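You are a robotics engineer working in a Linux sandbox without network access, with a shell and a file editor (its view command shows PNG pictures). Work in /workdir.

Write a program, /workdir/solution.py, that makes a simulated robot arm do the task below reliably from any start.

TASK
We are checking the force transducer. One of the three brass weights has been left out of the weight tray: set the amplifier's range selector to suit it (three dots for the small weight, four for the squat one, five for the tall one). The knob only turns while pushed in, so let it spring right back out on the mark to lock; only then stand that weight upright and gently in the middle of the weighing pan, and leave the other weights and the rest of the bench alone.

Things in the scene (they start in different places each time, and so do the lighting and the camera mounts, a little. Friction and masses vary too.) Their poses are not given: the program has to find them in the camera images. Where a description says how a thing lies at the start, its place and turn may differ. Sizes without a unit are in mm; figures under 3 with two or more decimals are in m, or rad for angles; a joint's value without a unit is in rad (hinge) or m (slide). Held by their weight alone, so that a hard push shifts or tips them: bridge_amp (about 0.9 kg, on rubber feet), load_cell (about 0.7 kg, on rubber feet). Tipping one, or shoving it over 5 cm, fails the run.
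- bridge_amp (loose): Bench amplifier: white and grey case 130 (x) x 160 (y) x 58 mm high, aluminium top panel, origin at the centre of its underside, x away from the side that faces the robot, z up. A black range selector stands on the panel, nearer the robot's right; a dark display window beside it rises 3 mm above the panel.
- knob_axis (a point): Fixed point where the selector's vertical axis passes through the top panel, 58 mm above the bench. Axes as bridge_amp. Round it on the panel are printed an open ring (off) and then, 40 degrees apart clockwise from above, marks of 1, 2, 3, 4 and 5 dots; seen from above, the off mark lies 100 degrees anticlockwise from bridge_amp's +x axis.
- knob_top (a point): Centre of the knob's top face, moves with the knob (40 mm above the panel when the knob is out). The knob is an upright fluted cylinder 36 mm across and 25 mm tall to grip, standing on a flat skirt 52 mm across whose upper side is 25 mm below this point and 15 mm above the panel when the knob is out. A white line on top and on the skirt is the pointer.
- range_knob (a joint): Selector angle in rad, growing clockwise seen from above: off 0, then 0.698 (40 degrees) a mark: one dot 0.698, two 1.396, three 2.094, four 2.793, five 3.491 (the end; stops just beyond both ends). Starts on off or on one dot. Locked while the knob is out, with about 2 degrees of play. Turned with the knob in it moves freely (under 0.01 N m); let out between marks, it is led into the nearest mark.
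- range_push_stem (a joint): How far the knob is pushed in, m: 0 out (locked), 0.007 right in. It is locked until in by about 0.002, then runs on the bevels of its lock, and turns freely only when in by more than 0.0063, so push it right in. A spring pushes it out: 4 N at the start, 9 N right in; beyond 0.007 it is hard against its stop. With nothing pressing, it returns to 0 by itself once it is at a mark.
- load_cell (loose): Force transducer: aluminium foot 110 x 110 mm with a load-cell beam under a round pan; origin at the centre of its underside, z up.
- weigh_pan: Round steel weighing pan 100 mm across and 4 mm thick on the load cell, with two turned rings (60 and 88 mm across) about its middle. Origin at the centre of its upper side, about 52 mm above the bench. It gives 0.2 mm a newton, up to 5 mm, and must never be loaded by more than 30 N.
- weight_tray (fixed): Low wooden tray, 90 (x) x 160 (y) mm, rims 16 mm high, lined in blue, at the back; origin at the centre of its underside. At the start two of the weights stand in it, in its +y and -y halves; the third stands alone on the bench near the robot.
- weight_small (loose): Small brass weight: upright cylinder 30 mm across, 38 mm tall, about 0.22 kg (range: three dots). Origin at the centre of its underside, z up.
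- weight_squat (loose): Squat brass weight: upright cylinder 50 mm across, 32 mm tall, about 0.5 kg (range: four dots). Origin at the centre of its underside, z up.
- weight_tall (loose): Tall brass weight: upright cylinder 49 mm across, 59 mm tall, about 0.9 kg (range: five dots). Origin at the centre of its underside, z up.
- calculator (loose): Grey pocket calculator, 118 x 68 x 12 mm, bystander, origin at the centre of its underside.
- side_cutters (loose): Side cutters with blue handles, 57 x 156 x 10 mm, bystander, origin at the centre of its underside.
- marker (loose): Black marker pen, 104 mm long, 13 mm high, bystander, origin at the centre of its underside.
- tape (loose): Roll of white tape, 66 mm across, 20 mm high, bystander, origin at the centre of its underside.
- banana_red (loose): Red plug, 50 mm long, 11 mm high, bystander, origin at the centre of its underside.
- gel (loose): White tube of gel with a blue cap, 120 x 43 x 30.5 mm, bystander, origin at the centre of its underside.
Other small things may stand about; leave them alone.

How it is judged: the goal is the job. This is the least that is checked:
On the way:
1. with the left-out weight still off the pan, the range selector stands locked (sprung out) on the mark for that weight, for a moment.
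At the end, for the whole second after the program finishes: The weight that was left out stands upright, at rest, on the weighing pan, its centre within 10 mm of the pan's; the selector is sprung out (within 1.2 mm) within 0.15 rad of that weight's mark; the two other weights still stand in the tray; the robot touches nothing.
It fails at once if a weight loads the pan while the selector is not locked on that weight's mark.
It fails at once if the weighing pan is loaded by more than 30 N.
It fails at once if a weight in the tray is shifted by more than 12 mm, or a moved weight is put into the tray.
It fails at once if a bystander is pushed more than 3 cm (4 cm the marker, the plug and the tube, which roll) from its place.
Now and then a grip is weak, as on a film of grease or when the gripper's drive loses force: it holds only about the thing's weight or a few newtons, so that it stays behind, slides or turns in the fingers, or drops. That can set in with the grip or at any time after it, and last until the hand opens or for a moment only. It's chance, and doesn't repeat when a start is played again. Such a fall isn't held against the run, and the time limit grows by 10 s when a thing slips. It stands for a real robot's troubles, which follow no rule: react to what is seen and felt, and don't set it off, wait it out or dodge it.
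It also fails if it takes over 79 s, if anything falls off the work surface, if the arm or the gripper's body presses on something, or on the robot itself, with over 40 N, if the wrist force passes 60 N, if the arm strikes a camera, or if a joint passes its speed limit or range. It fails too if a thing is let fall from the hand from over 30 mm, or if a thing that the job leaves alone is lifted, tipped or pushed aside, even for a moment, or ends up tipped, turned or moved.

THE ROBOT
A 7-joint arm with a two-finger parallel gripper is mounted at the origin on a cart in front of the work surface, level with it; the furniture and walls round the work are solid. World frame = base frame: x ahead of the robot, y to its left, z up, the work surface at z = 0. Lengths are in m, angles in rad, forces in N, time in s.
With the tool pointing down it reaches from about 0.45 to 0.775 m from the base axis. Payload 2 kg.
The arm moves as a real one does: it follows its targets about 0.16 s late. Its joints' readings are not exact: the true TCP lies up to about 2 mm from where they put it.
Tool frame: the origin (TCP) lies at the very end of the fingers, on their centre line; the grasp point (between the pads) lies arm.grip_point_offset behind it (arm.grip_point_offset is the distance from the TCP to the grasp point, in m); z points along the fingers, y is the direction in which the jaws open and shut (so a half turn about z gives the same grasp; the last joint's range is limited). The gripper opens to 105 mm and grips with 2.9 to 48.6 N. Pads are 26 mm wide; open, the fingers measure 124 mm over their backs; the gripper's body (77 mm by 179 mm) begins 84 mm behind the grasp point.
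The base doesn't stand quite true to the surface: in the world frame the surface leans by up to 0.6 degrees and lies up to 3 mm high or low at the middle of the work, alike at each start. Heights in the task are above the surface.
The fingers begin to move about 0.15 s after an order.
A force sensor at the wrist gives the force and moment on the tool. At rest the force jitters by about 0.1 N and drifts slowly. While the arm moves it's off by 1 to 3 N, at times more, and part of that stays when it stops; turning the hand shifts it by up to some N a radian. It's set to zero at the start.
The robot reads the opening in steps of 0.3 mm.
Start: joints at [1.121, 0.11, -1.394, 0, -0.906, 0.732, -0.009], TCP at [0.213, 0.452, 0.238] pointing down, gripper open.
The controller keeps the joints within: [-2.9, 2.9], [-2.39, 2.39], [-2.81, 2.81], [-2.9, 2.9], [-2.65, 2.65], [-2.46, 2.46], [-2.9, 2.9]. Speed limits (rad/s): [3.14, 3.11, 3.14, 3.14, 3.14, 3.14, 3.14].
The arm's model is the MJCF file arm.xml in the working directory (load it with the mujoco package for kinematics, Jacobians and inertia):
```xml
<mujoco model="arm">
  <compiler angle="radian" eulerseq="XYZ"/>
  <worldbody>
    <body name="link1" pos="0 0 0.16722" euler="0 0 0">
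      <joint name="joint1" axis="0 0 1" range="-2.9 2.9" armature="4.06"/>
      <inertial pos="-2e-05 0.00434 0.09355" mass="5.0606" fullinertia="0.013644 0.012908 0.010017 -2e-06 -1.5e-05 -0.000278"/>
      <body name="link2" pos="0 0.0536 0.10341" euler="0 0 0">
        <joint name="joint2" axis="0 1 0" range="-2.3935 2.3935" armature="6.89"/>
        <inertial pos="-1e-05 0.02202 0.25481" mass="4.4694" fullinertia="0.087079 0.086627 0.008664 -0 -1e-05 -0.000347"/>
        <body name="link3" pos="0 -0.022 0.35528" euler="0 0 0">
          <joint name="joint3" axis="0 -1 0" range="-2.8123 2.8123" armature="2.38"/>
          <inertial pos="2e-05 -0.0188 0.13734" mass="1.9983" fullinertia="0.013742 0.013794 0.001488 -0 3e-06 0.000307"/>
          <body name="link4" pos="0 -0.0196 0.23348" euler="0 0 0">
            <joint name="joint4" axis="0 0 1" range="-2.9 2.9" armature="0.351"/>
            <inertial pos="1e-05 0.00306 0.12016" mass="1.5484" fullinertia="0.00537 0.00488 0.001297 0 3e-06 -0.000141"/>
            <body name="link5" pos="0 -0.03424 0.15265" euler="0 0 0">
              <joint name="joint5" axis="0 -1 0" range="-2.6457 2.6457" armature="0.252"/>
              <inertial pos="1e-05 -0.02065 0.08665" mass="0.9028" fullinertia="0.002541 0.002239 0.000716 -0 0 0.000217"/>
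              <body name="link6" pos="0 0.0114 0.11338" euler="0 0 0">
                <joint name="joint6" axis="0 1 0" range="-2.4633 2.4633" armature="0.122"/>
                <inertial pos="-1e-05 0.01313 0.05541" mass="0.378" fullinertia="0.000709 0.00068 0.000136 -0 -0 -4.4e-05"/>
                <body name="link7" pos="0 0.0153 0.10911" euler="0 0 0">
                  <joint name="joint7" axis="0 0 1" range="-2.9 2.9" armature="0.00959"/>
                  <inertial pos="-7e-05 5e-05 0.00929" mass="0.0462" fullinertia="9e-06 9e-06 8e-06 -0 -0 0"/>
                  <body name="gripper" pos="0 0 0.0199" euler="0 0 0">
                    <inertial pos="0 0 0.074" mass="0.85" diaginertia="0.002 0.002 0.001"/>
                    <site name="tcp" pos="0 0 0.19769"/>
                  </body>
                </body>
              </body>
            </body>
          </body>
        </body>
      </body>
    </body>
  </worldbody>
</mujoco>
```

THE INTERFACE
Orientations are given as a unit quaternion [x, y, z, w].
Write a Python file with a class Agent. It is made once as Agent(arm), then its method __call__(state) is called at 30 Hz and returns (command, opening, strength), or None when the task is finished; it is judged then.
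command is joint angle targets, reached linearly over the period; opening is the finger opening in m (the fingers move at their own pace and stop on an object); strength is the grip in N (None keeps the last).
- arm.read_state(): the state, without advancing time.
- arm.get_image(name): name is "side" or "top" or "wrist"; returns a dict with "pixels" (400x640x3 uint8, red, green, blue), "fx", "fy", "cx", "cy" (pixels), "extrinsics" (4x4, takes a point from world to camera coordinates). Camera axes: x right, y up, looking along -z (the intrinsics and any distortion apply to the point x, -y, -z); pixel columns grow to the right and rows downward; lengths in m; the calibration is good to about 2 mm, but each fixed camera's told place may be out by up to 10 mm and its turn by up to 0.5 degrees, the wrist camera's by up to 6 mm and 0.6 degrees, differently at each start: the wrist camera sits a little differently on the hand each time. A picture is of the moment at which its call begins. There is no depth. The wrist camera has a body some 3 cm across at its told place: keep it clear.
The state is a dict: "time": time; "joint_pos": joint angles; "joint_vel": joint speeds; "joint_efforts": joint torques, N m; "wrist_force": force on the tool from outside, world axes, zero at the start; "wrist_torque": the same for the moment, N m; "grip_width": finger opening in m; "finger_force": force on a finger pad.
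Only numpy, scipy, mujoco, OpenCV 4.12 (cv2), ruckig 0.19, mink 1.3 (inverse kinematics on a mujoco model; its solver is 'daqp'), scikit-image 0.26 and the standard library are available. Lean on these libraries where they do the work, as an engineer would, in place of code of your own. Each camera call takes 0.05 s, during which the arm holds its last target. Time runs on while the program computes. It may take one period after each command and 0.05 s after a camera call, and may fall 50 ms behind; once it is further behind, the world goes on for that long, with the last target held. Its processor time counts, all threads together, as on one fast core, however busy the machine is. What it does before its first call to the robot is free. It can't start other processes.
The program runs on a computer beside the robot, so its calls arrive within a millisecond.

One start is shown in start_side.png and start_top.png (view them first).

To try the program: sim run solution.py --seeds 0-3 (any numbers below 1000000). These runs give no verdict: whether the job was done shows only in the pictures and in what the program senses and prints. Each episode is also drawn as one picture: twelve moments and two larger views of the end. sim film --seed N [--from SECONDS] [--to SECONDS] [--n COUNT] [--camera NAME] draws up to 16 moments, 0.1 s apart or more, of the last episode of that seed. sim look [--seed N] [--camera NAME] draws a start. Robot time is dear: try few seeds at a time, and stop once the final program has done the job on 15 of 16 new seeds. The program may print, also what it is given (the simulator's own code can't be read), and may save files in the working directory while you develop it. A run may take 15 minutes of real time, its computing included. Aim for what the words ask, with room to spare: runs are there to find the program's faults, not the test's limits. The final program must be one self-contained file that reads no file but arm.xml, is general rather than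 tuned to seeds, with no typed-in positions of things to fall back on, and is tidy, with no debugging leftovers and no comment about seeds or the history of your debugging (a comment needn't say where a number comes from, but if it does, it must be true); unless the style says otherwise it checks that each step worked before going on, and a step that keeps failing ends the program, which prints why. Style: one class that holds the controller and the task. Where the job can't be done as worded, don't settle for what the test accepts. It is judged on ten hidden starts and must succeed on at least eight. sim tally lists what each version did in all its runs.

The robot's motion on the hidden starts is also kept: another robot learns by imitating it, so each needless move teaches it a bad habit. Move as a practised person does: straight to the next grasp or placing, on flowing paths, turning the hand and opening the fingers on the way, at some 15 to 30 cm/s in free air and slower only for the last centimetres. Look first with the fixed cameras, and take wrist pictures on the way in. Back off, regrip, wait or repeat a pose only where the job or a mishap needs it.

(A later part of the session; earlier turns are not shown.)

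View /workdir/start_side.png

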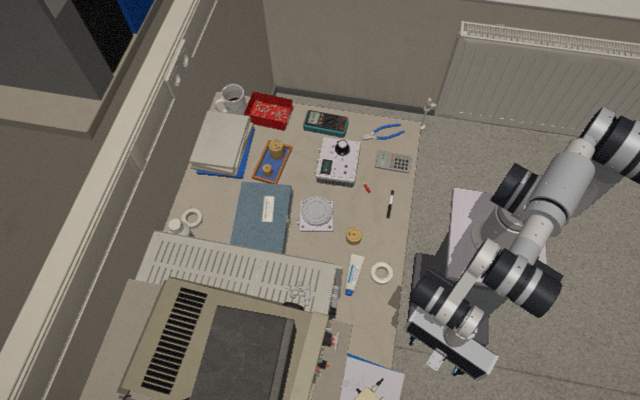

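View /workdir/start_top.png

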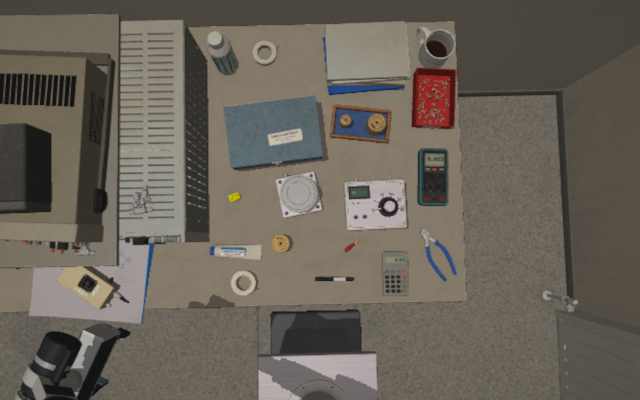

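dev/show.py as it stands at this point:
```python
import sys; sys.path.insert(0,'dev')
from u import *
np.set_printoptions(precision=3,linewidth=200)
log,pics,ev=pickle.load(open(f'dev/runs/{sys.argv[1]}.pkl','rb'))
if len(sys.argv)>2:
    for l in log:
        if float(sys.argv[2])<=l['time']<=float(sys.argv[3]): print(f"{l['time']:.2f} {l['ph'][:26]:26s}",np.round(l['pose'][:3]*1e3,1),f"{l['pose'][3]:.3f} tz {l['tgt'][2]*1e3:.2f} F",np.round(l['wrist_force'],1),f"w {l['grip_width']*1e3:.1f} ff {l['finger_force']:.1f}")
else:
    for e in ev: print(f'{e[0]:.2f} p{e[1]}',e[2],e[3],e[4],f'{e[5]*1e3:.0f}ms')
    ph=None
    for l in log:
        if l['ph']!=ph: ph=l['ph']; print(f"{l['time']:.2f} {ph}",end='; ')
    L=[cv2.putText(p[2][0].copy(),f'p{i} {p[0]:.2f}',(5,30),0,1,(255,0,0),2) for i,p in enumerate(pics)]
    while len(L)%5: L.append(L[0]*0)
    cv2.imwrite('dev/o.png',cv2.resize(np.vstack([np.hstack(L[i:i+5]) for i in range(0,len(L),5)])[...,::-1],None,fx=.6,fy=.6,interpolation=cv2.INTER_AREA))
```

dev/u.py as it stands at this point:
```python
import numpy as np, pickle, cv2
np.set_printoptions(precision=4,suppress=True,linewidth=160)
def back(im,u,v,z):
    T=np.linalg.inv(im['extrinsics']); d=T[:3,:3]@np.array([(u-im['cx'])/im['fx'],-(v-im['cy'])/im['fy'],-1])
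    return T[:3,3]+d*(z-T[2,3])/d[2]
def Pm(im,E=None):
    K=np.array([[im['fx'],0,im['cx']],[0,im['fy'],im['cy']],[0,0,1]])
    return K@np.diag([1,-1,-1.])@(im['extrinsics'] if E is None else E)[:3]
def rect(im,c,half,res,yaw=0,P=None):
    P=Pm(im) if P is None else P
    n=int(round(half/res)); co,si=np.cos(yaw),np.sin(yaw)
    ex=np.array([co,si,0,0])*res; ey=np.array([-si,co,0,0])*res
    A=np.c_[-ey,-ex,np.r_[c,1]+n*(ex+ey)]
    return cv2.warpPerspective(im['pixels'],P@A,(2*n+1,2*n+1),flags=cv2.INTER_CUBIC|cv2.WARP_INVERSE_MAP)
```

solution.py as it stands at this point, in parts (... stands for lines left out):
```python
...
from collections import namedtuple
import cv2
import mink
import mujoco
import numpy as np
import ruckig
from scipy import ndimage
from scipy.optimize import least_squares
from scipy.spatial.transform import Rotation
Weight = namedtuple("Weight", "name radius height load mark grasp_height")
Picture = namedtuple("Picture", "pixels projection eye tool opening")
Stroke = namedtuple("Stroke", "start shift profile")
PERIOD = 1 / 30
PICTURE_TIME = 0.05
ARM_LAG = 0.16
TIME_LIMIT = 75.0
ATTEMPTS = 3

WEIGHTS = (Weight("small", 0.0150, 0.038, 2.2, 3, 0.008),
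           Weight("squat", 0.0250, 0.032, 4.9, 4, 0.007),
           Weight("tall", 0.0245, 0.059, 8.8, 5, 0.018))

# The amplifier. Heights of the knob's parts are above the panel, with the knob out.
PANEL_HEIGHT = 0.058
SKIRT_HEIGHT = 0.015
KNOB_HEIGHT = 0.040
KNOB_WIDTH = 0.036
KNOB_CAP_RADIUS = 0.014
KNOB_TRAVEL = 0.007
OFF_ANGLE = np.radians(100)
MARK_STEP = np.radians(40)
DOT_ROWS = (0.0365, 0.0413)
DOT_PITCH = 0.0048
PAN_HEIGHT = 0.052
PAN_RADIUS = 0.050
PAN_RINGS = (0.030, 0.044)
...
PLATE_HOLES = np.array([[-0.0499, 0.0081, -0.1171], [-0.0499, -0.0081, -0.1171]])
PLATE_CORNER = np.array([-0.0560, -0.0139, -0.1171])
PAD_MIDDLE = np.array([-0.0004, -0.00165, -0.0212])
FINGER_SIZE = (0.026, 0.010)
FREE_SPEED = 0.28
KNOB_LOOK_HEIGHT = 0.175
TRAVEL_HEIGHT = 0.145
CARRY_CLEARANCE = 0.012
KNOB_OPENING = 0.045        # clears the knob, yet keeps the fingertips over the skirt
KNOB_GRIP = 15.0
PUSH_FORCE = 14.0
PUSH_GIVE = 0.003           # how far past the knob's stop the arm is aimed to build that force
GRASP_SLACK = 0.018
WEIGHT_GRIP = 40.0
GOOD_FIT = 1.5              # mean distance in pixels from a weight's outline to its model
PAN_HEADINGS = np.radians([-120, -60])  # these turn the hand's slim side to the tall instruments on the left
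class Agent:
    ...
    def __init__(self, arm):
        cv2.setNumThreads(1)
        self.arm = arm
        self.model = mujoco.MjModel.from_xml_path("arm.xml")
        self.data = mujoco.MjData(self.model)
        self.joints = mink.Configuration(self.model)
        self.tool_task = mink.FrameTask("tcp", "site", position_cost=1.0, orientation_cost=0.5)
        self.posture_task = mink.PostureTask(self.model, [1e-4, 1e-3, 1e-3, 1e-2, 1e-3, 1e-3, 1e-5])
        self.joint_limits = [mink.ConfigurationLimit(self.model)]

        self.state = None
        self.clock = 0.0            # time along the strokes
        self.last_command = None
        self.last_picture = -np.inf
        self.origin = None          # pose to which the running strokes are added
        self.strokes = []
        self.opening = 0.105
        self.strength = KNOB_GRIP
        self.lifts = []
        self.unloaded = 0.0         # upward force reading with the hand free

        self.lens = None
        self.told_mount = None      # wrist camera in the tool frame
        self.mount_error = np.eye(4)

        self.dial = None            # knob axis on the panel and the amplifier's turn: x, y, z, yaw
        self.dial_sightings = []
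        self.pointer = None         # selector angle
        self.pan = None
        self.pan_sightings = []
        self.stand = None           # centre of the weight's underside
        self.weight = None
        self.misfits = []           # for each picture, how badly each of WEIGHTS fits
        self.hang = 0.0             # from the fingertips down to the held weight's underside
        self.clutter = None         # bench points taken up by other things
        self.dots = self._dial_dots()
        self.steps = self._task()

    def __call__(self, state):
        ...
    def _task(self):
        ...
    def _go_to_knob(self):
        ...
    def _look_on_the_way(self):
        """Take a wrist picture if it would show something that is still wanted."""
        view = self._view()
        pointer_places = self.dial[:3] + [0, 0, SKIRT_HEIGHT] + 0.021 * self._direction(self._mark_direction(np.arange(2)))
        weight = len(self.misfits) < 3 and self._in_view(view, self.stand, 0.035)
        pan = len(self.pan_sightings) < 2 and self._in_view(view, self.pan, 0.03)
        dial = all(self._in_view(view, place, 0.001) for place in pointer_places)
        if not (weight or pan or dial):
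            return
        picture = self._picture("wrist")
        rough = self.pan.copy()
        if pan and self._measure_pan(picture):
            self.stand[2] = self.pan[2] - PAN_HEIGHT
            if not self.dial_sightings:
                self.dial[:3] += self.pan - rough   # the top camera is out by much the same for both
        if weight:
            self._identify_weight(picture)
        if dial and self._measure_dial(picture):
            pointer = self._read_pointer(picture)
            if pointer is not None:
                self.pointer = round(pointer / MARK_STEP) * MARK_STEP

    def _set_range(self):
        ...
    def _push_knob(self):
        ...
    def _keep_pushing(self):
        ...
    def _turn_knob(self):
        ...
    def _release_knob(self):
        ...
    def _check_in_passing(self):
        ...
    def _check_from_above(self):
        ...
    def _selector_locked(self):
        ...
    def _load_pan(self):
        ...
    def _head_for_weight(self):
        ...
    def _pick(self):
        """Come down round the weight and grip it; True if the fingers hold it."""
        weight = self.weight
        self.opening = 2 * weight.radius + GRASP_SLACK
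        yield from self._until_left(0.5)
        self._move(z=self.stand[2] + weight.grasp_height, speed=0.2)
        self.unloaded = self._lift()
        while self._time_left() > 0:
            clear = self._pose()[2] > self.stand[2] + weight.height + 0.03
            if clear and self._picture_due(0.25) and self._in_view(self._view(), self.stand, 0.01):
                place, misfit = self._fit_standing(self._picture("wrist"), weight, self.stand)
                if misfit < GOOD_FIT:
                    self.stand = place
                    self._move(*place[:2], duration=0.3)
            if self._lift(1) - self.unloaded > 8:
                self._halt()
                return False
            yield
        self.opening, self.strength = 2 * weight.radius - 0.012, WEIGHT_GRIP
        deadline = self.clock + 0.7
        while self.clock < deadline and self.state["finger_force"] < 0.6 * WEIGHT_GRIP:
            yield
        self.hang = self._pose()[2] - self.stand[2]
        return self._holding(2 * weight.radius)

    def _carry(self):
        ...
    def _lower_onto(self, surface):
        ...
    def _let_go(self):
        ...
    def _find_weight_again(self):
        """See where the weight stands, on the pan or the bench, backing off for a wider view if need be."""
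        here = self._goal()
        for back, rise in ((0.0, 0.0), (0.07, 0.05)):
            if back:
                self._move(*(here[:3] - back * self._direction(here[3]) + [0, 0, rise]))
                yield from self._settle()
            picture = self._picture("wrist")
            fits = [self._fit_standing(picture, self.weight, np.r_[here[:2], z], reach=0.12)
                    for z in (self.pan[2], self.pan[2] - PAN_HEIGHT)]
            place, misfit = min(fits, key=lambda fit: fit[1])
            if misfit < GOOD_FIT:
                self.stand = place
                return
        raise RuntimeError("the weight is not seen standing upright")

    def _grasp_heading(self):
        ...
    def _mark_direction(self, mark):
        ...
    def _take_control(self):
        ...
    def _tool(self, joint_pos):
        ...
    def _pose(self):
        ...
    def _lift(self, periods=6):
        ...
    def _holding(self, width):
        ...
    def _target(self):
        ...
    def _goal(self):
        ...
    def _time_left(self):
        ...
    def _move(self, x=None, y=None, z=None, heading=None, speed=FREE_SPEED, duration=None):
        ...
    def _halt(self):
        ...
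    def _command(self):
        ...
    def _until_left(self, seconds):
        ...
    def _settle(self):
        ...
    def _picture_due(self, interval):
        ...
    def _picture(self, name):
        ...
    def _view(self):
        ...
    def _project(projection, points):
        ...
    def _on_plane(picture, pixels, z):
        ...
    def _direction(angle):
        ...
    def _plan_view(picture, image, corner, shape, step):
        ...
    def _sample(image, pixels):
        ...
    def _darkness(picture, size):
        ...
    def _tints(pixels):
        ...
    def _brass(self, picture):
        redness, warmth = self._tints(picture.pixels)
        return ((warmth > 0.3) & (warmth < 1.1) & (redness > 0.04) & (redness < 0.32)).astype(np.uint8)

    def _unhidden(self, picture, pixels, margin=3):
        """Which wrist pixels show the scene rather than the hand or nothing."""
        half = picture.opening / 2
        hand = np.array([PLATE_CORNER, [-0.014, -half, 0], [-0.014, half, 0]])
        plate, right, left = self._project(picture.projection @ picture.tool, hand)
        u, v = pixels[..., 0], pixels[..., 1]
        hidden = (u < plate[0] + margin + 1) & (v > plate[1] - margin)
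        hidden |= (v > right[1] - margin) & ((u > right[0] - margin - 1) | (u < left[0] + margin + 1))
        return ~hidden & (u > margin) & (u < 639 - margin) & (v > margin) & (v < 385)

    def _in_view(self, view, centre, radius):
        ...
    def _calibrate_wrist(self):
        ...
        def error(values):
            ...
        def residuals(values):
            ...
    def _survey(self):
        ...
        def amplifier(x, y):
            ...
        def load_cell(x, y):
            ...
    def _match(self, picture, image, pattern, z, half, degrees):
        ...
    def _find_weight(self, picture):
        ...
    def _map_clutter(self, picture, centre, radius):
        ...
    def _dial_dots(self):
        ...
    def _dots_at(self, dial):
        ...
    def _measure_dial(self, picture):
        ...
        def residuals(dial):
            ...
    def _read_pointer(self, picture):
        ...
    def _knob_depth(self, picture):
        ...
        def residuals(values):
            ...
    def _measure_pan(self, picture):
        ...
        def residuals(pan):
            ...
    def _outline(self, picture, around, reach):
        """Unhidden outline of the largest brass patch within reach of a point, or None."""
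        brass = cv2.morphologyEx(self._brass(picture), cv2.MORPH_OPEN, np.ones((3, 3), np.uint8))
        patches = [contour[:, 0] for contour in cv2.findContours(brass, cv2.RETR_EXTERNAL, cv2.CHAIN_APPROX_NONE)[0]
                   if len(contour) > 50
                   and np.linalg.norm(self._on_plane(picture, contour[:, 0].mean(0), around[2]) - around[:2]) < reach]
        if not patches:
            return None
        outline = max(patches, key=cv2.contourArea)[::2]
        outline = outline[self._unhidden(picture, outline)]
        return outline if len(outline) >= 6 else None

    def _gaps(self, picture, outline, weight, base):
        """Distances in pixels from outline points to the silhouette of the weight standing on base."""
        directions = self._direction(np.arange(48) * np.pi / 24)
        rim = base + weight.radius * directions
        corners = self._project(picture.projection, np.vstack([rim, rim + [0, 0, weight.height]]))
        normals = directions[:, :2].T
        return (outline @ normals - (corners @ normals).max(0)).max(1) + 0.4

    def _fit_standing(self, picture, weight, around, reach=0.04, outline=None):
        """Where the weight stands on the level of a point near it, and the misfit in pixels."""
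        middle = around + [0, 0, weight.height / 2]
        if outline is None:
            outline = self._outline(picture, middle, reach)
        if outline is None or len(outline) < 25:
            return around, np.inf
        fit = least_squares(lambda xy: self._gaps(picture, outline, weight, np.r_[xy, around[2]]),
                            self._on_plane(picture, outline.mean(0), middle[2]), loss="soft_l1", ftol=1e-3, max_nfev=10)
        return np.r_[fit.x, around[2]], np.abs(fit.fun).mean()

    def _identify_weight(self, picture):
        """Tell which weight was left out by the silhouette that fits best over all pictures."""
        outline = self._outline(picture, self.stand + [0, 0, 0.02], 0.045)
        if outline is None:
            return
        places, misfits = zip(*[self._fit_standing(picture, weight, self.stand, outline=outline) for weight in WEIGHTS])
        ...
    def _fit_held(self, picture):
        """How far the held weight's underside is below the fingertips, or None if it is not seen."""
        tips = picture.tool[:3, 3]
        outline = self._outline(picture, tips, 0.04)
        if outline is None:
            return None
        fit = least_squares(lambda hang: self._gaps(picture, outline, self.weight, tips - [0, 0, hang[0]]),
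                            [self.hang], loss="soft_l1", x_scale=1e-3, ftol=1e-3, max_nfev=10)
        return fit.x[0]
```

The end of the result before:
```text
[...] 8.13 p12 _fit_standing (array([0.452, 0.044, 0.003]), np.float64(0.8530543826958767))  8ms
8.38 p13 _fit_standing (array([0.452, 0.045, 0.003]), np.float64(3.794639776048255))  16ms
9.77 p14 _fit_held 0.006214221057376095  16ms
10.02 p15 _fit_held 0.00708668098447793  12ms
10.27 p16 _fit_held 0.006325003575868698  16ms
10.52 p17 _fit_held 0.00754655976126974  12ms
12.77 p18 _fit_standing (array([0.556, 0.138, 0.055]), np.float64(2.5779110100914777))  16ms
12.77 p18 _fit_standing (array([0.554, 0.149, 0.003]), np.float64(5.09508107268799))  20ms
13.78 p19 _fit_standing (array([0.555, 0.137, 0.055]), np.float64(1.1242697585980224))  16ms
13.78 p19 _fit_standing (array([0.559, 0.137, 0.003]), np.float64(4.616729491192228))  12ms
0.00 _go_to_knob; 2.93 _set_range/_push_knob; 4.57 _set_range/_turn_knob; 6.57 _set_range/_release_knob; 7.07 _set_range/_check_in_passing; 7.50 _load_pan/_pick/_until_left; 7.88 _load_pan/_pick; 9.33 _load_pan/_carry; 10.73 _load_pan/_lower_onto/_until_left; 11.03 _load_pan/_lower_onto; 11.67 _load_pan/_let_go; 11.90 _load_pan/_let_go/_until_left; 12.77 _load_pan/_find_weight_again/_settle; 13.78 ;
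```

```bash
cd /workdir; python dev/show.py 3 9.5 11.3; echo; python dev/show.py 4 9.6 10.5;echo; python dev/show.py 4 11.7 12.5; cat > dev/fitv.py <<'E'
import sys; sys.path.insert(0,'.'); sys.path.insert(0,'dev')
from u import *
import solution as S
a=S.Agent(None); L=[]
for t in sys.argv[1:]:
    r,i=map(int,t.split(':')); log,pics,ev=pickle.load(open(f'dev/runs/{r}.pkl','rb')); p=S.Picture(*pics[i][2])
    st=[e for e in ev if e[2]=='_identify_weight'][-1][4]; w=[x for x in S.WEIGHTS if x.name==st[2]][0]
    e=[e for e in ev if e[1]==i and e[2] in('_fit_held','_fit_standing','_identify_weight')][0]
    base={'_fit_held':lambda:p.tool[:3,3]-[0,0,e[3] or 0],'_fit_standing':lambda:e[3][0],'_identify_weight':lambda:e[4][0]/1e3}[e[2]]()
    c=a._project(p.projection,base+[0,0,w.height/2]); x0,y0=np.clip(np.int32(c)-80,0,[480,240]); k=3
    im=p.pixels.copy(); g=np.mgrid[:400,:640].transpose(1,2,0)[...,::-1]; h=~a._unhidden(p,g); im[h,2]=np.minimum(im[h,2].astype(int)+70,255)
    im=cv2.resize(im[y0:y0+160,x0:x0+160],None,fx=k,fy=k,interpolation=cv2.INTER_NEAREST)
    rim=base+w.radius*a._direction(np.arange(48)*np.pi/24); q=a._project(p.projection,np.vstack([rim,rim+[0,0,w.height]]))
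    cv2.polylines(im,[cv2.convexHull(np.int32((q-[x0,y0]+.5)*k))],True,(0,255,0),1)
    o=a._outline(p,base+[0,0,w.height/2],.06)
    if o is not None:
        for u in o: cv2.circle(im,tuple(np.int32((u-[x0,y0]+.5)*k).tolist()),1,(255,0,0),-1)
    L.append(cv2.putText(im,t,(5,25),0,.8,(255,255,255),2))
while len(L)%4: L.append(L[0]*0)
cv2.imwrite('dev/o.png',np.vstack([np.hstack(L[i:i+4]) for i in range(0,len(L),4)])[...,::-1])
E
python dev/fitv.py 4:3 4:4 4:12 4:13 4:23 4:24 4:27 2:12 2:13 3:14 3:19 3:22 3:24 5:13 5:14 5:18
```

View /workdir/dev/o.png

```text
9.50 _load_pan/_pick            [447.6  20.5  10.4] -1.396 tz 9.40 F [-3.6  0.4 -0.1] w 68.2 ff 0.0
9.53 _load_pan/_pick            [447.7  20.5  10.4] -1.396 tz 9.40 F [-3.6  0.3  0.1] w 67.5 ff 0.0
9.57 _load_pan/_pick            [447.9  20.5  10.3] -1.396 tz 9.40 F [-3.5  0.5  0.2] w 64.4 ff 0.0
9.60 _load_pan/_pick            [448.   20.6  10.3] -1.396 tz 9.40 F [-3.7  0.3  0.1] w 59.9 ff 0.0
9.63 _load_pan/_pick            [448.   20.6  10.2] -1.396 tz 9.40 F [-3.7  0.4  0.2] w 54.7 ff 0.0
9.67 _load_pan/_pick            [447.8  20.6  10.1] -1.396 tz 9.40 F [-9.2 -0.5  2.7] w 49.1 ff 8.1
9.70 _load_pan/_carry           [447.9  20.6  10.1] -1.396 tz 9.44 F [-4.2  0.4  3.8] w 48.8 ff 40.0
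9.73 _load_pan/_carry           [447.9  20.6  10.1] -1.396 tz 9.65 F [-4.4  0.3  3.9] w 48.8 ff 40.0
9.77 _load_pan/_carry           [447.9  20.6  10.1] -1.396 tz 10.24 F [-4.1  0.4  4. ] w 48.8 ff 40.0
9.80 _load_pan/_carry           [447.9  20.6  10.1] -1.396 tz 11.38 F [-4.1  0.3  4. ] w 48.8 ff 40.0
9.83 _load_pan/_carry           [447.9  20.5  10.1] -1.396 tz 13.27 F [-4.2  0.3  4. ] w 48.8 ff 40.0
9.87 _load_pan/_carry           [447.9  20.6  10.1] -1.396 tz 16.03 F [-3.9  0.6  1.5] w 49.1 ff 29.9
9.90 _load_pan/_carry           [447.9  20.6  10.1] -1.396 tz 19.65 F [-3.8  0.7  0.1] w 49.1 ff 14.8
9.93 _load_pan/_carry           [447.9  20.6  10.1] -1.396 tz 23.97 F [-3.8  0.6  0.2] w 49.1 ff 12.4
9.97 _load_pan/_carry           [447.9  20.6  10.1] -1.396 tz 28.81 F [-3.7  0.6 -1.1] w 49.1 ff 11.9
10.00 _load_pan/_carry           [447.8  20.5  10.6] -1.396 tz 33.99 F [-1.9  0.9 -1. ] w 49.1 ff 11.8
10.03 _load_pan/_carry           [446.7  20.5  11.8] -1.396 tz 39.30 F [-2.4  1.1 -1.8] w 49.1 ff 11.8
10.07 _load_pan/_carry           [444.9  20.4  14.2] -1.396 tz 44.65 F [-3.5  0.3 -1.3] w 49.1 ff 11.8
10.10 _load_pan/_carry           [443.5  20.4  17.9] -1.396 tz 49.96 F [-3.6  0.2 -2.1] w 49.1 ff 11.8
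10.13 _load_pan/_carry/_lower_on [443.3  20.4  22.5] -1.396 tz 49.48 F [-4.2 -0.1 -1.4] w 49.1 ff 11.8
10.22 _load_pan/_carry/_lower_on [445.   20.5  36.2] -1.396 tz 48.64 F [-4.1  0.2  0.8] w 44.6 ff 0.0
10.25 _load_pan/_carry/_lower_on [447.1  20.5  41. ] -1.396 tz 47.26 F [-3.4 -0.4  1. ] w 41.2 ff 0.0
10.28 _load_pan/_carry/_lower_on [448.7  20.6  44.6] -1.396 tz 45.49 F [-3.1  0.3  1. ] w 39.8 ff 0.0
10.32 _load_pan/_carry/_lower_on [449.5  20.6  46.8] -1.396 tz 43.53 F [-3.1  0.4  0.6] w 38.8 ff 0.0
10.35 _load_pan/_carry/_lower_on [449.7  20.6  47.8] -1.396 tz 41.53 F [-3.5  0.5  0.8] w 38.4 ff 0.0
10.38 _load_pan/_carry/_lower_on [449.4  20.6  47.7] -1.396 tz 39.53 F [-4.1  0.8 -0.4] w 38.1 ff 0.0
10.42 _load_pan/_carry/_lower_on [449.5  20.6  47.8] -1.396 tz 37.52 F [-3.3  0.6  0.4] w 38.1 ff 0.0
10.45 _load_pan/_carry/_lower_on [449.4  20.6  47.7] -1.396 tz 35.52 F [-3.6  0.6  0.1] w 38.1 ff 0.0
10.48 _load_pan/_carry/_lower_on [449.2  20.6  47.3] -1.396 tz 33.52 F [-3.9  0.5  0. ] w 38.1 ff 0.0
10.52 _load_pan/_carry/_lower_on [448.9  20.6  46.3] -1.396 tz 31.59 F [-3.6  0.7  0.5] w 38.1 ff 0.0
10.55 _load_pan/_carry/_lower_on [448.8  20.6  44.7] -1.396 tz 29.92 F [-3.5  0.7  0.3] w 38.1 ff 0.0
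10.58 _load_pan/_carry/_lower_on [449.   20.6  42.6] -1.396 tz 28.68 F [-3.2  0.4  0.2] w 38.1 ff 0.0
10.62 _load_pan/_carry/_lower_on [449.   20.6  40.1] -1.396 tz 27.99 F [-3.2  0.7 -0.1] w 38.1 ff 0.0
10.65 _load_pan/_let_go          [448.6  20.6  37.5] -1.396 tz 27.99 F [-3.1  0.7 -0.4] w 38.1 ff 0.0
10.68 _load_pan/_let_go          [448.   20.6  35.1] -1.396 tz 27.99 F [-3.5  0.9 -0.4] w 38.1 ff 0.0
10.72 _load_pan/_let_go          [447.9  20.6  34.3] -1.396 tz 27.99 F [-8.   0.6 55.2] w 38.1 ff 26.8
10.75 _load_pan/_let_go          [447.9  20.6  34.2] -1.396 tz 27.99 F [-9.9  0.6 59. ] w 38.1 ff 29.3
10.78 _load_pan/_let_go          [447.9  20.6  34.2] -1.396 tz 27.99 F [-10.2   0.7  59.6] w 38.1 ff 29.7
10.82 _load_pan/_let_go          [448.1  20.6  34.2] -1.396 tz 27.99 F [-7.3  1.3 56.9] w 38.8 ff 28.4
10.85 _load_pan/_let_go          [449.4  20.7  34.3] -1.397 tz 27.99 F [-4.3  4.7 51.9] w 41.9 ff 25.8
10.88 _load_pan/_let_go          [451.3  20.9  34.5] -1.397 tz 27.99 F [-2.6  7.4 49.6] w 46.4 ff 24.6
10.92 _load_pan/_let_go          [453.   21.2  34.6] -1.397 tz 27.99 F [-0.5  7.5 49.1] w 51.6 ff 24.2
10.95 _load_pan/_let_go/_until_l [454.   21.3  34.7] -1.397 tz 28.02 F [ 0.3  6.4 47.8] w 56.7 ff 23.5
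10.98 _load_pan/_let_go/_until_l [454.   21.3  34.6] -1.396 tz 28.23 F [-2.7  4.3 44.4] w 62.3 ff 21.7
11.02 _load_pan/_let_go/_until_l [453.9  21.3  34.5] -1.396 tz 28.82 F [-4.3  3.5 41.8] w 65.0 ff 20.3
11.05 _load_pan/_let_go/_until_l [453.7  21.3  34.4] -1.396 tz 29.96 F [-6.5  3.  44.1] w 66.4 ff 21.5
11.08 _load_pan/_let_go/_until_l [453.7  21.3  34.3] -1.396 tz 31.85 F [-5.4  3.  43.8] w 67.1 ff 21.3
11.12 _load_pan/_let_go/_until_l [453.6  21.3  34.2] -1.396 tz 34.61 F [-6.8  2.8 42.8] w 67.8 ff 21.0
11.15 _load_pan/_let_go/_until_l [453.6  21.3  34.3] -1.396 tz 38.26 F [-5.9  2.8 41.9] w 67.8 ff 20.5
11.18 _load_pan/_let_go/_until_l [453.2  21.2  34.2] -1.396 tz 42.79 F [-5.1  2.2 39. ] w 67.8 ff 18.8
11.22 _load_pan/_let_go/_until_l [452.1  21.2  34. ] -1.396 tz 48.13 F [-5.2  1.1 30.9] w 67.8 ff 14.7
11.25 _load_pan/_let_go/_until_l [450.6  21.1  33.9] -1.396 tz 54.06 F [-4.5  0.1 13. ] w 68.2 ff 6.3
11.28 _load_pan/_let_go/_until_l [449.4  21.1  34.2] -1.396 tz 60.43 F [-3.5  0.9 -0.4] w 68.2 ff 0.0

9.62 _load_pan/_pick            [438.   42.7  21.2] -1.222 tz 20.28 F [-8.5  5.2  0.2] w 63.3 ff 0.0
9.65 _load_pan/_pick            [438.1  42.7  21.1] -1.222 tz 20.28 F [-8.4  5.   0.2] w 58.8 ff 0.0
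9.68 _load_pan/_pick            [438.1  42.7  21.1] -1.222 tz 20.28 F [-8.4  5.1  0.1] w 53.6 ff 0.0
9.72 _load_pan/_carry           [437.9  42.7  21. ] -1.222 tz 20.31 F [-14.1   2.8   8.6] w 48.4 ff 34.3
9.75 _load_pan/_carry           [437.9  42.7  21. ] -1.222 tz 20.53 F [-10.6   4.1   6.1] w 48.4 ff 40.0
9.78 _load_pan/_carry           [437.9  42.7  21. ] -1.222 tz 21.11 F [-10.6   4.    6.3] w 48.4 ff 40.0
9.82 _load_pan/_carry           [437.9  42.7  21. ] -1.222 tz 22.26 F [-10.7   4.1   6.3] w 48.4 ff 40.0
9.85 _load_pan/_carry           [437.9  42.7  21. ] -1.222 tz 24.15 F [-10.8   4.1   6.3] w 48.4 ff 40.0
9.88 _load_pan/_carry           [437.9  42.7  21. ] -1.222 tz 26.90 F [-10.6   4.1   6.3] w 48.4 ff 40.0
9.92 _load_pan/_carry           [437.9  42.7  21. ] -1.222 tz 30.53 F [-10.7   3.9   6.2] w 48.4 ff 40.0
9.95 _load_pan/_carry           [437.9  42.7  21. ] -1.222 tz 34.85 F [-10.8   4.1   6.3] w 48.4 ff 40.0
9.98 _load_pan/_carry           [437.9  42.7  21. ] -1.222 tz 39.69 F [-9.8  4.2  1.3] w 48.4 ff 40.0
10.02 _load_pan/_carry           [437.7  42.7  21.2] -1.222 tz 44.87 F [ -7.2   6.  -11. ] w 48.4 ff 40.0
10.05 _load_pan/_carry           [436.5  42.6  22.2] -1.222 tz 50.19 F [ -6.1   5.2 -10.3] w 48.4 ff 40.0
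10.08 _load_pan/_carry           [434.1  42.4  24.1] -1.222 tz 55.52 F [ -7.9   4.9 -11.1] w 48.4 ff 40.0
10.12 _load_pan/_carry           [431.9  42.2  27.4] -1.222 tz 60.84 F [-10.1   4.8 -10.8] w 48.4 ff 40.0
10.15 _load_pan/_carry/_lower_on [431.   42.1  31.8] -1.222 tz 60.36 F [-10.5   4.6 -10. ] w 48.4 ff 40.0
10.23 _load_pan/_carry/_lower_on [434.4  42.4  45.8] -1.222 tz 59.52 F [-8.8  4.9 -7. ] w 48.4 ff 40.0
10.27 _load_pan/_carry/_lower_on [436.8  42.6  51. ] -1.222 tz 58.14 F [-7.4  4.6 -6.4] w 48.4 ff 40.0
10.30 _load_pan/_carry/_lower_on [438.8  42.8  54.9] -1.222 tz 56.38 F [-6.5  4.5 -6.8] w 48.4 ff 40.0
10.33 _load_pan/_carry/_lower_on [440.   42.9  57.4] -1.222 tz 54.41 F [-6.9  4.9 -7. ] w 48.4 ff 40.0
10.37 _load_pan/_carry/_lower_on [440.3  43.   58.5] -1.222 tz 52.41 F [-7.5  5.1 -7.2] w 48.4 ff 40.0
10.40 _load_pan/_carry/_lower_on [439.9  42.9  58.5] -1.222 tz 50.41 F [-8.4  5.2 -9.8] w 48.4 ff 40.0
10.43 _load_pan/_carry/_lower_on [439.6  42.9  58.5] -1.222 tz 48.41 F [-9.5  5.  -8.5] w 48.4 ff 40.0
10.47 _load_pan/_carry/_lower_on [439.6  42.9  58.4] -1.222 tz 46.41 F [-8.   5.1 -8.9] w 48.4 ff 40.0
10.50 _load_pan/_carry/_lower_on [439.5  42.9  58.1] -1.222 tz 44.41 F [-7.8  5.2 -8.7] w 48.4 ff 40.0

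11.70 _load_pan/_carry/_lower_on [437.7  42.7  26.1] -1.222 tz 24.25 F [-8.6  4.9 -9.3] w 48.4 ff 40.0
11.73 _load_pan/_carry/_lower_on [437.7  42.7  25.8] -1.222 tz 23.91 F [-8.5  4.9 -9.3] w 48.4 ff 40.0
11.77 _load_pan/_carry/_lower_on [437.6  42.7  25.4] -1.222 tz 23.58 F [-8.4  5.  -9.1] w 48.4 ff 40.0
11.80 _load_pan/_carry/_lower_on [437.7  42.7  25.1] -1.222 tz 23.25 F [-8.5  5.1 -9.2] w 48.4 ff 40.0
11.83 _load_pan/_carry/_lower_on [437.7  42.7  24.8] -1.222 tz 22.91 F [-8.6  5.  -9. ] w 48.4 ff 40.0
11.87 _load_pan/_carry/_lower_on [437.7  42.7  24.4] -1.222 tz 22.58 F [-8.7  5.  -9.1] w 48.4 ff 40.0
11.90 _load_pan/_carry/_lower_on [437.7  42.7  24.1] -1.222 tz 22.25 F [-8.6  5.1 -9. ] w 48.4 ff 40.0
11.93 _load_pan/_carry/_lower_on [437.6  42.7  23.7] -1.222 tz 21.91 F [-8.4  4.9 -9.1] w 48.4 ff 40.0
11.97 _load_pan/_carry/_lower_on [437.7  42.7  23.4] -1.222 tz 21.58 F [-8.3  4.7 -9.2] w 48.4 ff 40.0
12.00 _load_pan/_carry/_lower_on [437.6  42.7  23.1] -1.222 tz 21.24 F [-8.2  4.7 -9.4] w 48.4 ff 40.0
12.03 _load_pan/_carry/_lower_on [437.7  42.7  22.7] -1.222 tz 20.91 F [-8.2  4.9 -9.1] w 48.4 ff 40.0
12.07 _load_pan/_carry/_lower_on [437.7  42.7  22.4] -1.222 tz 20.58 F [-8.4  4.9 -9.2] w 48.4 ff 40.0
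12.10 _load_pan/_carry/_lower_on [437.7  42.7  22.1] -1.222 tz 20.24 F [-8.3  5.2 -9.4] w 48.4 ff 40.0
12.13 _load_pan/_carry/_lower_on [437.7  42.7  21.7] -1.222 tz 19.91 F [-8.5  5.  -9.3] w 48.4 ff 40.0
12.17 _load_pan/_carry/_lower_on [437.7  42.7  21.4] -1.222 tz 19.58 F [-8.5  5.1 -9.3] w 48.4 ff 40.0
12.20 _load_pan/_carry/_lower_on [437.7  42.7  21.1] -1.222 tz 19.24 F [-8.5  5.2 -9.2] w 48.4 ff 40.0
12.23 _load_pan/_let_go          [437.7  42.7  21. ] -1.222 tz 19.24 F [-10.6   5.1   4.4] w 48.4 ff 40.0
12.27 _load_pan/_let_go          [437.6  42.7  21. ] -1.222 tz 19.24 F [-11.    5.    6.1] w 48.4 ff 40.0
12.30 _load_pan/_let_go          [437.7  42.7  21. ] -1.222 tz 19.24 F [-11.5   5.1   7.4] w 48.4 ff 40.0
12.33 _load_pan/_let_go          [437.6  42.7  21. ] -1.222 tz 19.24 F [-12.    4.8  10. ] w 48.4 ff 40.0
12.37 _load_pan/_let_go          [437.7  42.7  21. ] -1.222 tz 19.24 F [-12.4   4.9  11.5] w 48.4 ff 40.0
12.40 _load_pan/_let_go          [437.7  42.7  20.9] -1.222 tz 19.24 F [-11.5   4.4   3.8] w 49.1 ff 1.1
12.43 _load_pan/_let_go/_until_l [438.7  42.8  20.8] -1.222 tz 19.27 F [-8.7  4.6  0.5] w 52.2 ff 0.0
12.47 _load_pan/_let_go/_until_l [439.5  42.9  20.7] -1.222 tz 19.49 F [-8.3  5.2  0.1] w 56.7 ff 0.0
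12.50 _load_pan/_let_go/_until_l [439.7  42.9  20.5] -1.222 tz 20.08 F [-8.4  5.2  0.3] w 61.6 ff 0.0
```

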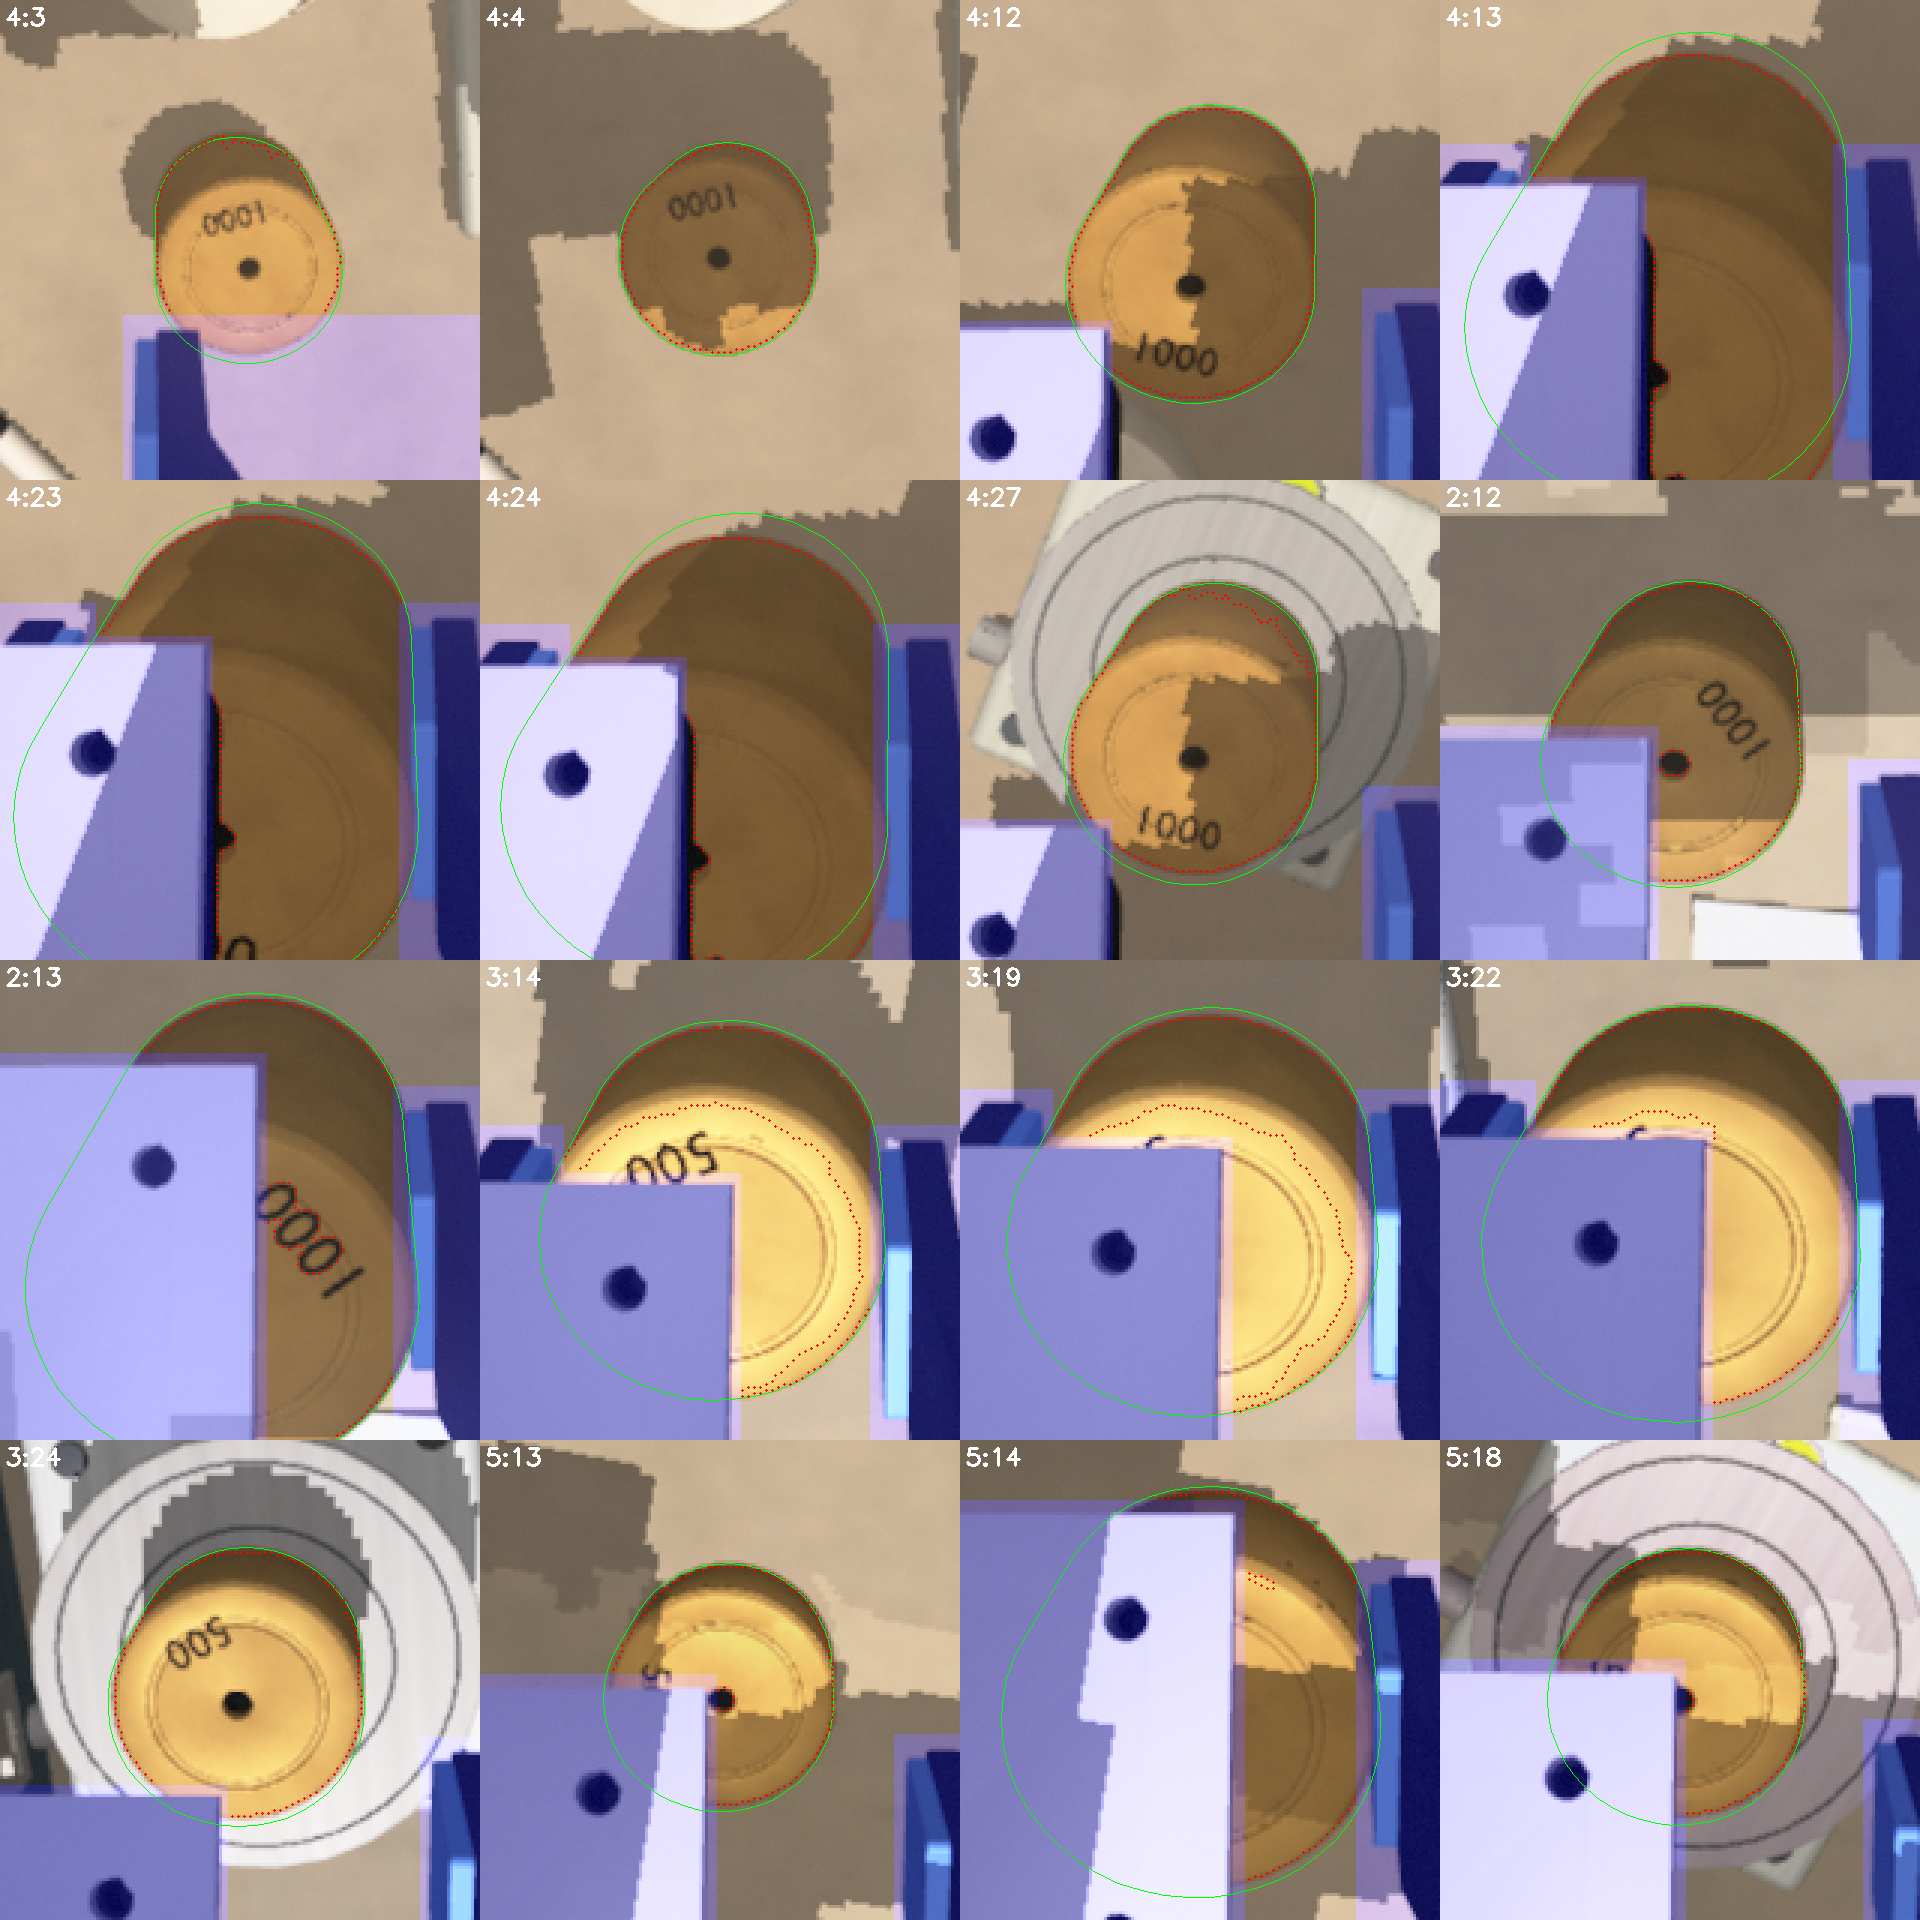

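```bash
cd /workdir; python - <<'E'
s=open('solution.py').read()
s=s.replace("((warmth > 0.3) & (warmth < 1.1) & (redness > 0.04) & (redness < 0.32))","((warmth > 0.25) & (warmth < 1.1) & (redness > -0.04) & (redness < 0.32))")
s=s.replace('''        hidden = (u < plate[0] + margin + 1) & (v > plate[1] - margin)
''','''        hidden = (u < plate[0] + margin + 1) & (v > plate[1] - margin)
        hidden |= (u < plate[0] + margin + 10) & (v > plate[1] + 5)     # what the plate is mounted on
''')
s=s.replace('''        outline = max(patches, key=cv2.contourArea)[::2]
        outline = outline[self._unhidden(picture, outline)]
''','''        outline = max(patches, key=cv2.contourArea)[::2]
        reach = outline @ self.normals[:, :2].T
        on_hull = (reach - reach.max(0)).max(1) > -0.7
        outline = outline[on_hull & self._unhidden(picture, outline)]
'''.replace("reach","extent"))
a=s.index("        directions = self._direction(np.arange(48)"); b=s.index("    def _fit_standing")
s=s[:a]+'''        rims = [base + (weight.radius - inset) * self.normals + [0, 0, z] for inset, z in
                ((WEIGHT_BEVEL, 0), (0, WEIGHT_BEVEL), (0, weight.height - WEIGHT_BEVEL), (WEIGHT_BEVEL, weight.height))]
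        silhouette = (self._project(picture.projection, np.vstack(rims)) @ self.normals[:, :2].T).max(0)
        return (outline @ self.normals[:, :2].T - silhouette).max(1) + EDGE_BIAS

'''+s[b:]
s=s.replace("        self.dots = self._dial_dots()\n","        self.dots = self._dial_dots()\n        self.normals = self._direction(np.arange(48) * np.pi / 24)\n")
s=s.replace("\n# The amplifier.","WEIGHT_BEVEL = 0.002\nEDGE_BIAS = 0.4\n\n# The amplifier.")
s=s.replace('middle[2]), loss="soft_l1"','middle[2]), loss="cauchy"').replace('[self.hang], loss="soft_l1", x_scale=1e-3','[self.hang], loss="cauchy"')
open('solution.py','w').write(s)
E
cat > dev/bev.py <<'E'
import sys; sys.path.insert(0,'.'); sys.path.insert(0,'dev')
from u import *
import solution as S
a=S.Agent(None); D=[]
for r in map(int,sys.argv[1:]):
    log,pics,ev=pickle.load(open(f'dev/runs/{r}.pkl','rb'))
    st=[e for e in ev if e[2]=='_identify_weight'][-1][4]; w=[x for x in S.WEIGHTS if x.name==st[2]][0]; seen=set()
    for e in ev:
        if e[2] in('_fit_standing','_identify_weight'):
            if e[2]=='_fit_standing' and e[3][1]>min(x[3][1] for x in ev if x[1]==e[1] and x[2]==e[2]): continue
            D.append((r,e[1],w,S.Picture(*pics[e[1]][2]),e[3][0] if e[2]=='_fit_standing' else np.r_[e[4][0][:2],st[0][2]]/1e3,e[2]))
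if __name__=='__main__':
  O=[a._outline(p,b+[0,0,w.height/2],.04) for r,i,w,p,b,_ in D]
  for bev in (0,.001,.0015,.002,.0025,.003):
    for bias in (0,.2,.4,.6):
        S.WEIGHT_BEVEL=bev;S.EDGE_BIAS=bias
        m=np.array([a._fit_standing(p,w,b,outline=o)[1] for (r,i,w,p,b,_),o in zip(D,O)])
        print(bev,bias,[round(float(np.median(m[[d[2]==w for d in D]])),3) for w in S.WEIGHTS],m.max())
E
python dev/bev.py 0 1 2 3 4 5
```

```text
0 0 [0.849, 1.175, 1.107] 1.9721117268054507
0 0.2 [0.678, 1.011, 0.915] 1.6216706058237118
0 0.4 [0.479, 0.85, 0.738] 1.4340130590226063
0 0.6 [0.365, 0.662, 0.596] 1.2449144181162162
0.001 0 [0.725, 0.991, 0.892] 1.5978649057344507
0.001 0.2 [0.529, 0.812, 0.708] 1.3233825595186304
0.001 0.4 [0.365, 0.629, 0.521] 1.1366818038756357
0.001 0.6 [0.26, 0.442, 0.375] 0.9526516935611439
0.0015 0 [0.637, 0.894, 0.779] 1.3602241836400357
0.0015 0.2 [0.445, 0.694, 0.586] 1.174116290649638
0.0015 0.4 [0.303, 0.511, 0.423] 0.9914495408708603
0.0015 0.6 [0.232, 0.344, 0.309] 0.8059170799929428
0.002 0 [0.541, 0.77, 0.673] 1.2113900318265276
0.002 0.2 [0.378, 0.58, 0.477] 1.0287935617255581
0.002 0.4 [0.266, 0.406, 0.342] 0.8437015267600174
0.002 0.6 [0.243, 0.285, 0.273] 0.6529245163166633
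0.0025 0 [0.468, 0.67, 0.562] 1.0993193141980777
0.0025 0.2 [0.335, 0.48, 0.408] 0.9062984822979884
0.0025 0.4 [0.269, 0.337, 0.3] 0.7097287990123382
0.0025 0.6 [0.287, 0.285, 0.273] 0.5149356373886207
0.003 0 [0.411, 0.571, 0.493] 1.0377806059127852
0.003 0.2 [0.326, 0.402, 0.383] 0.8435311038517559
0.003 0.4 [0.304, 0.332, 0.299] 0.7782992914935571
0.003 0.6 [0.354, 0.307, 0.332] 0.649810637065539
```

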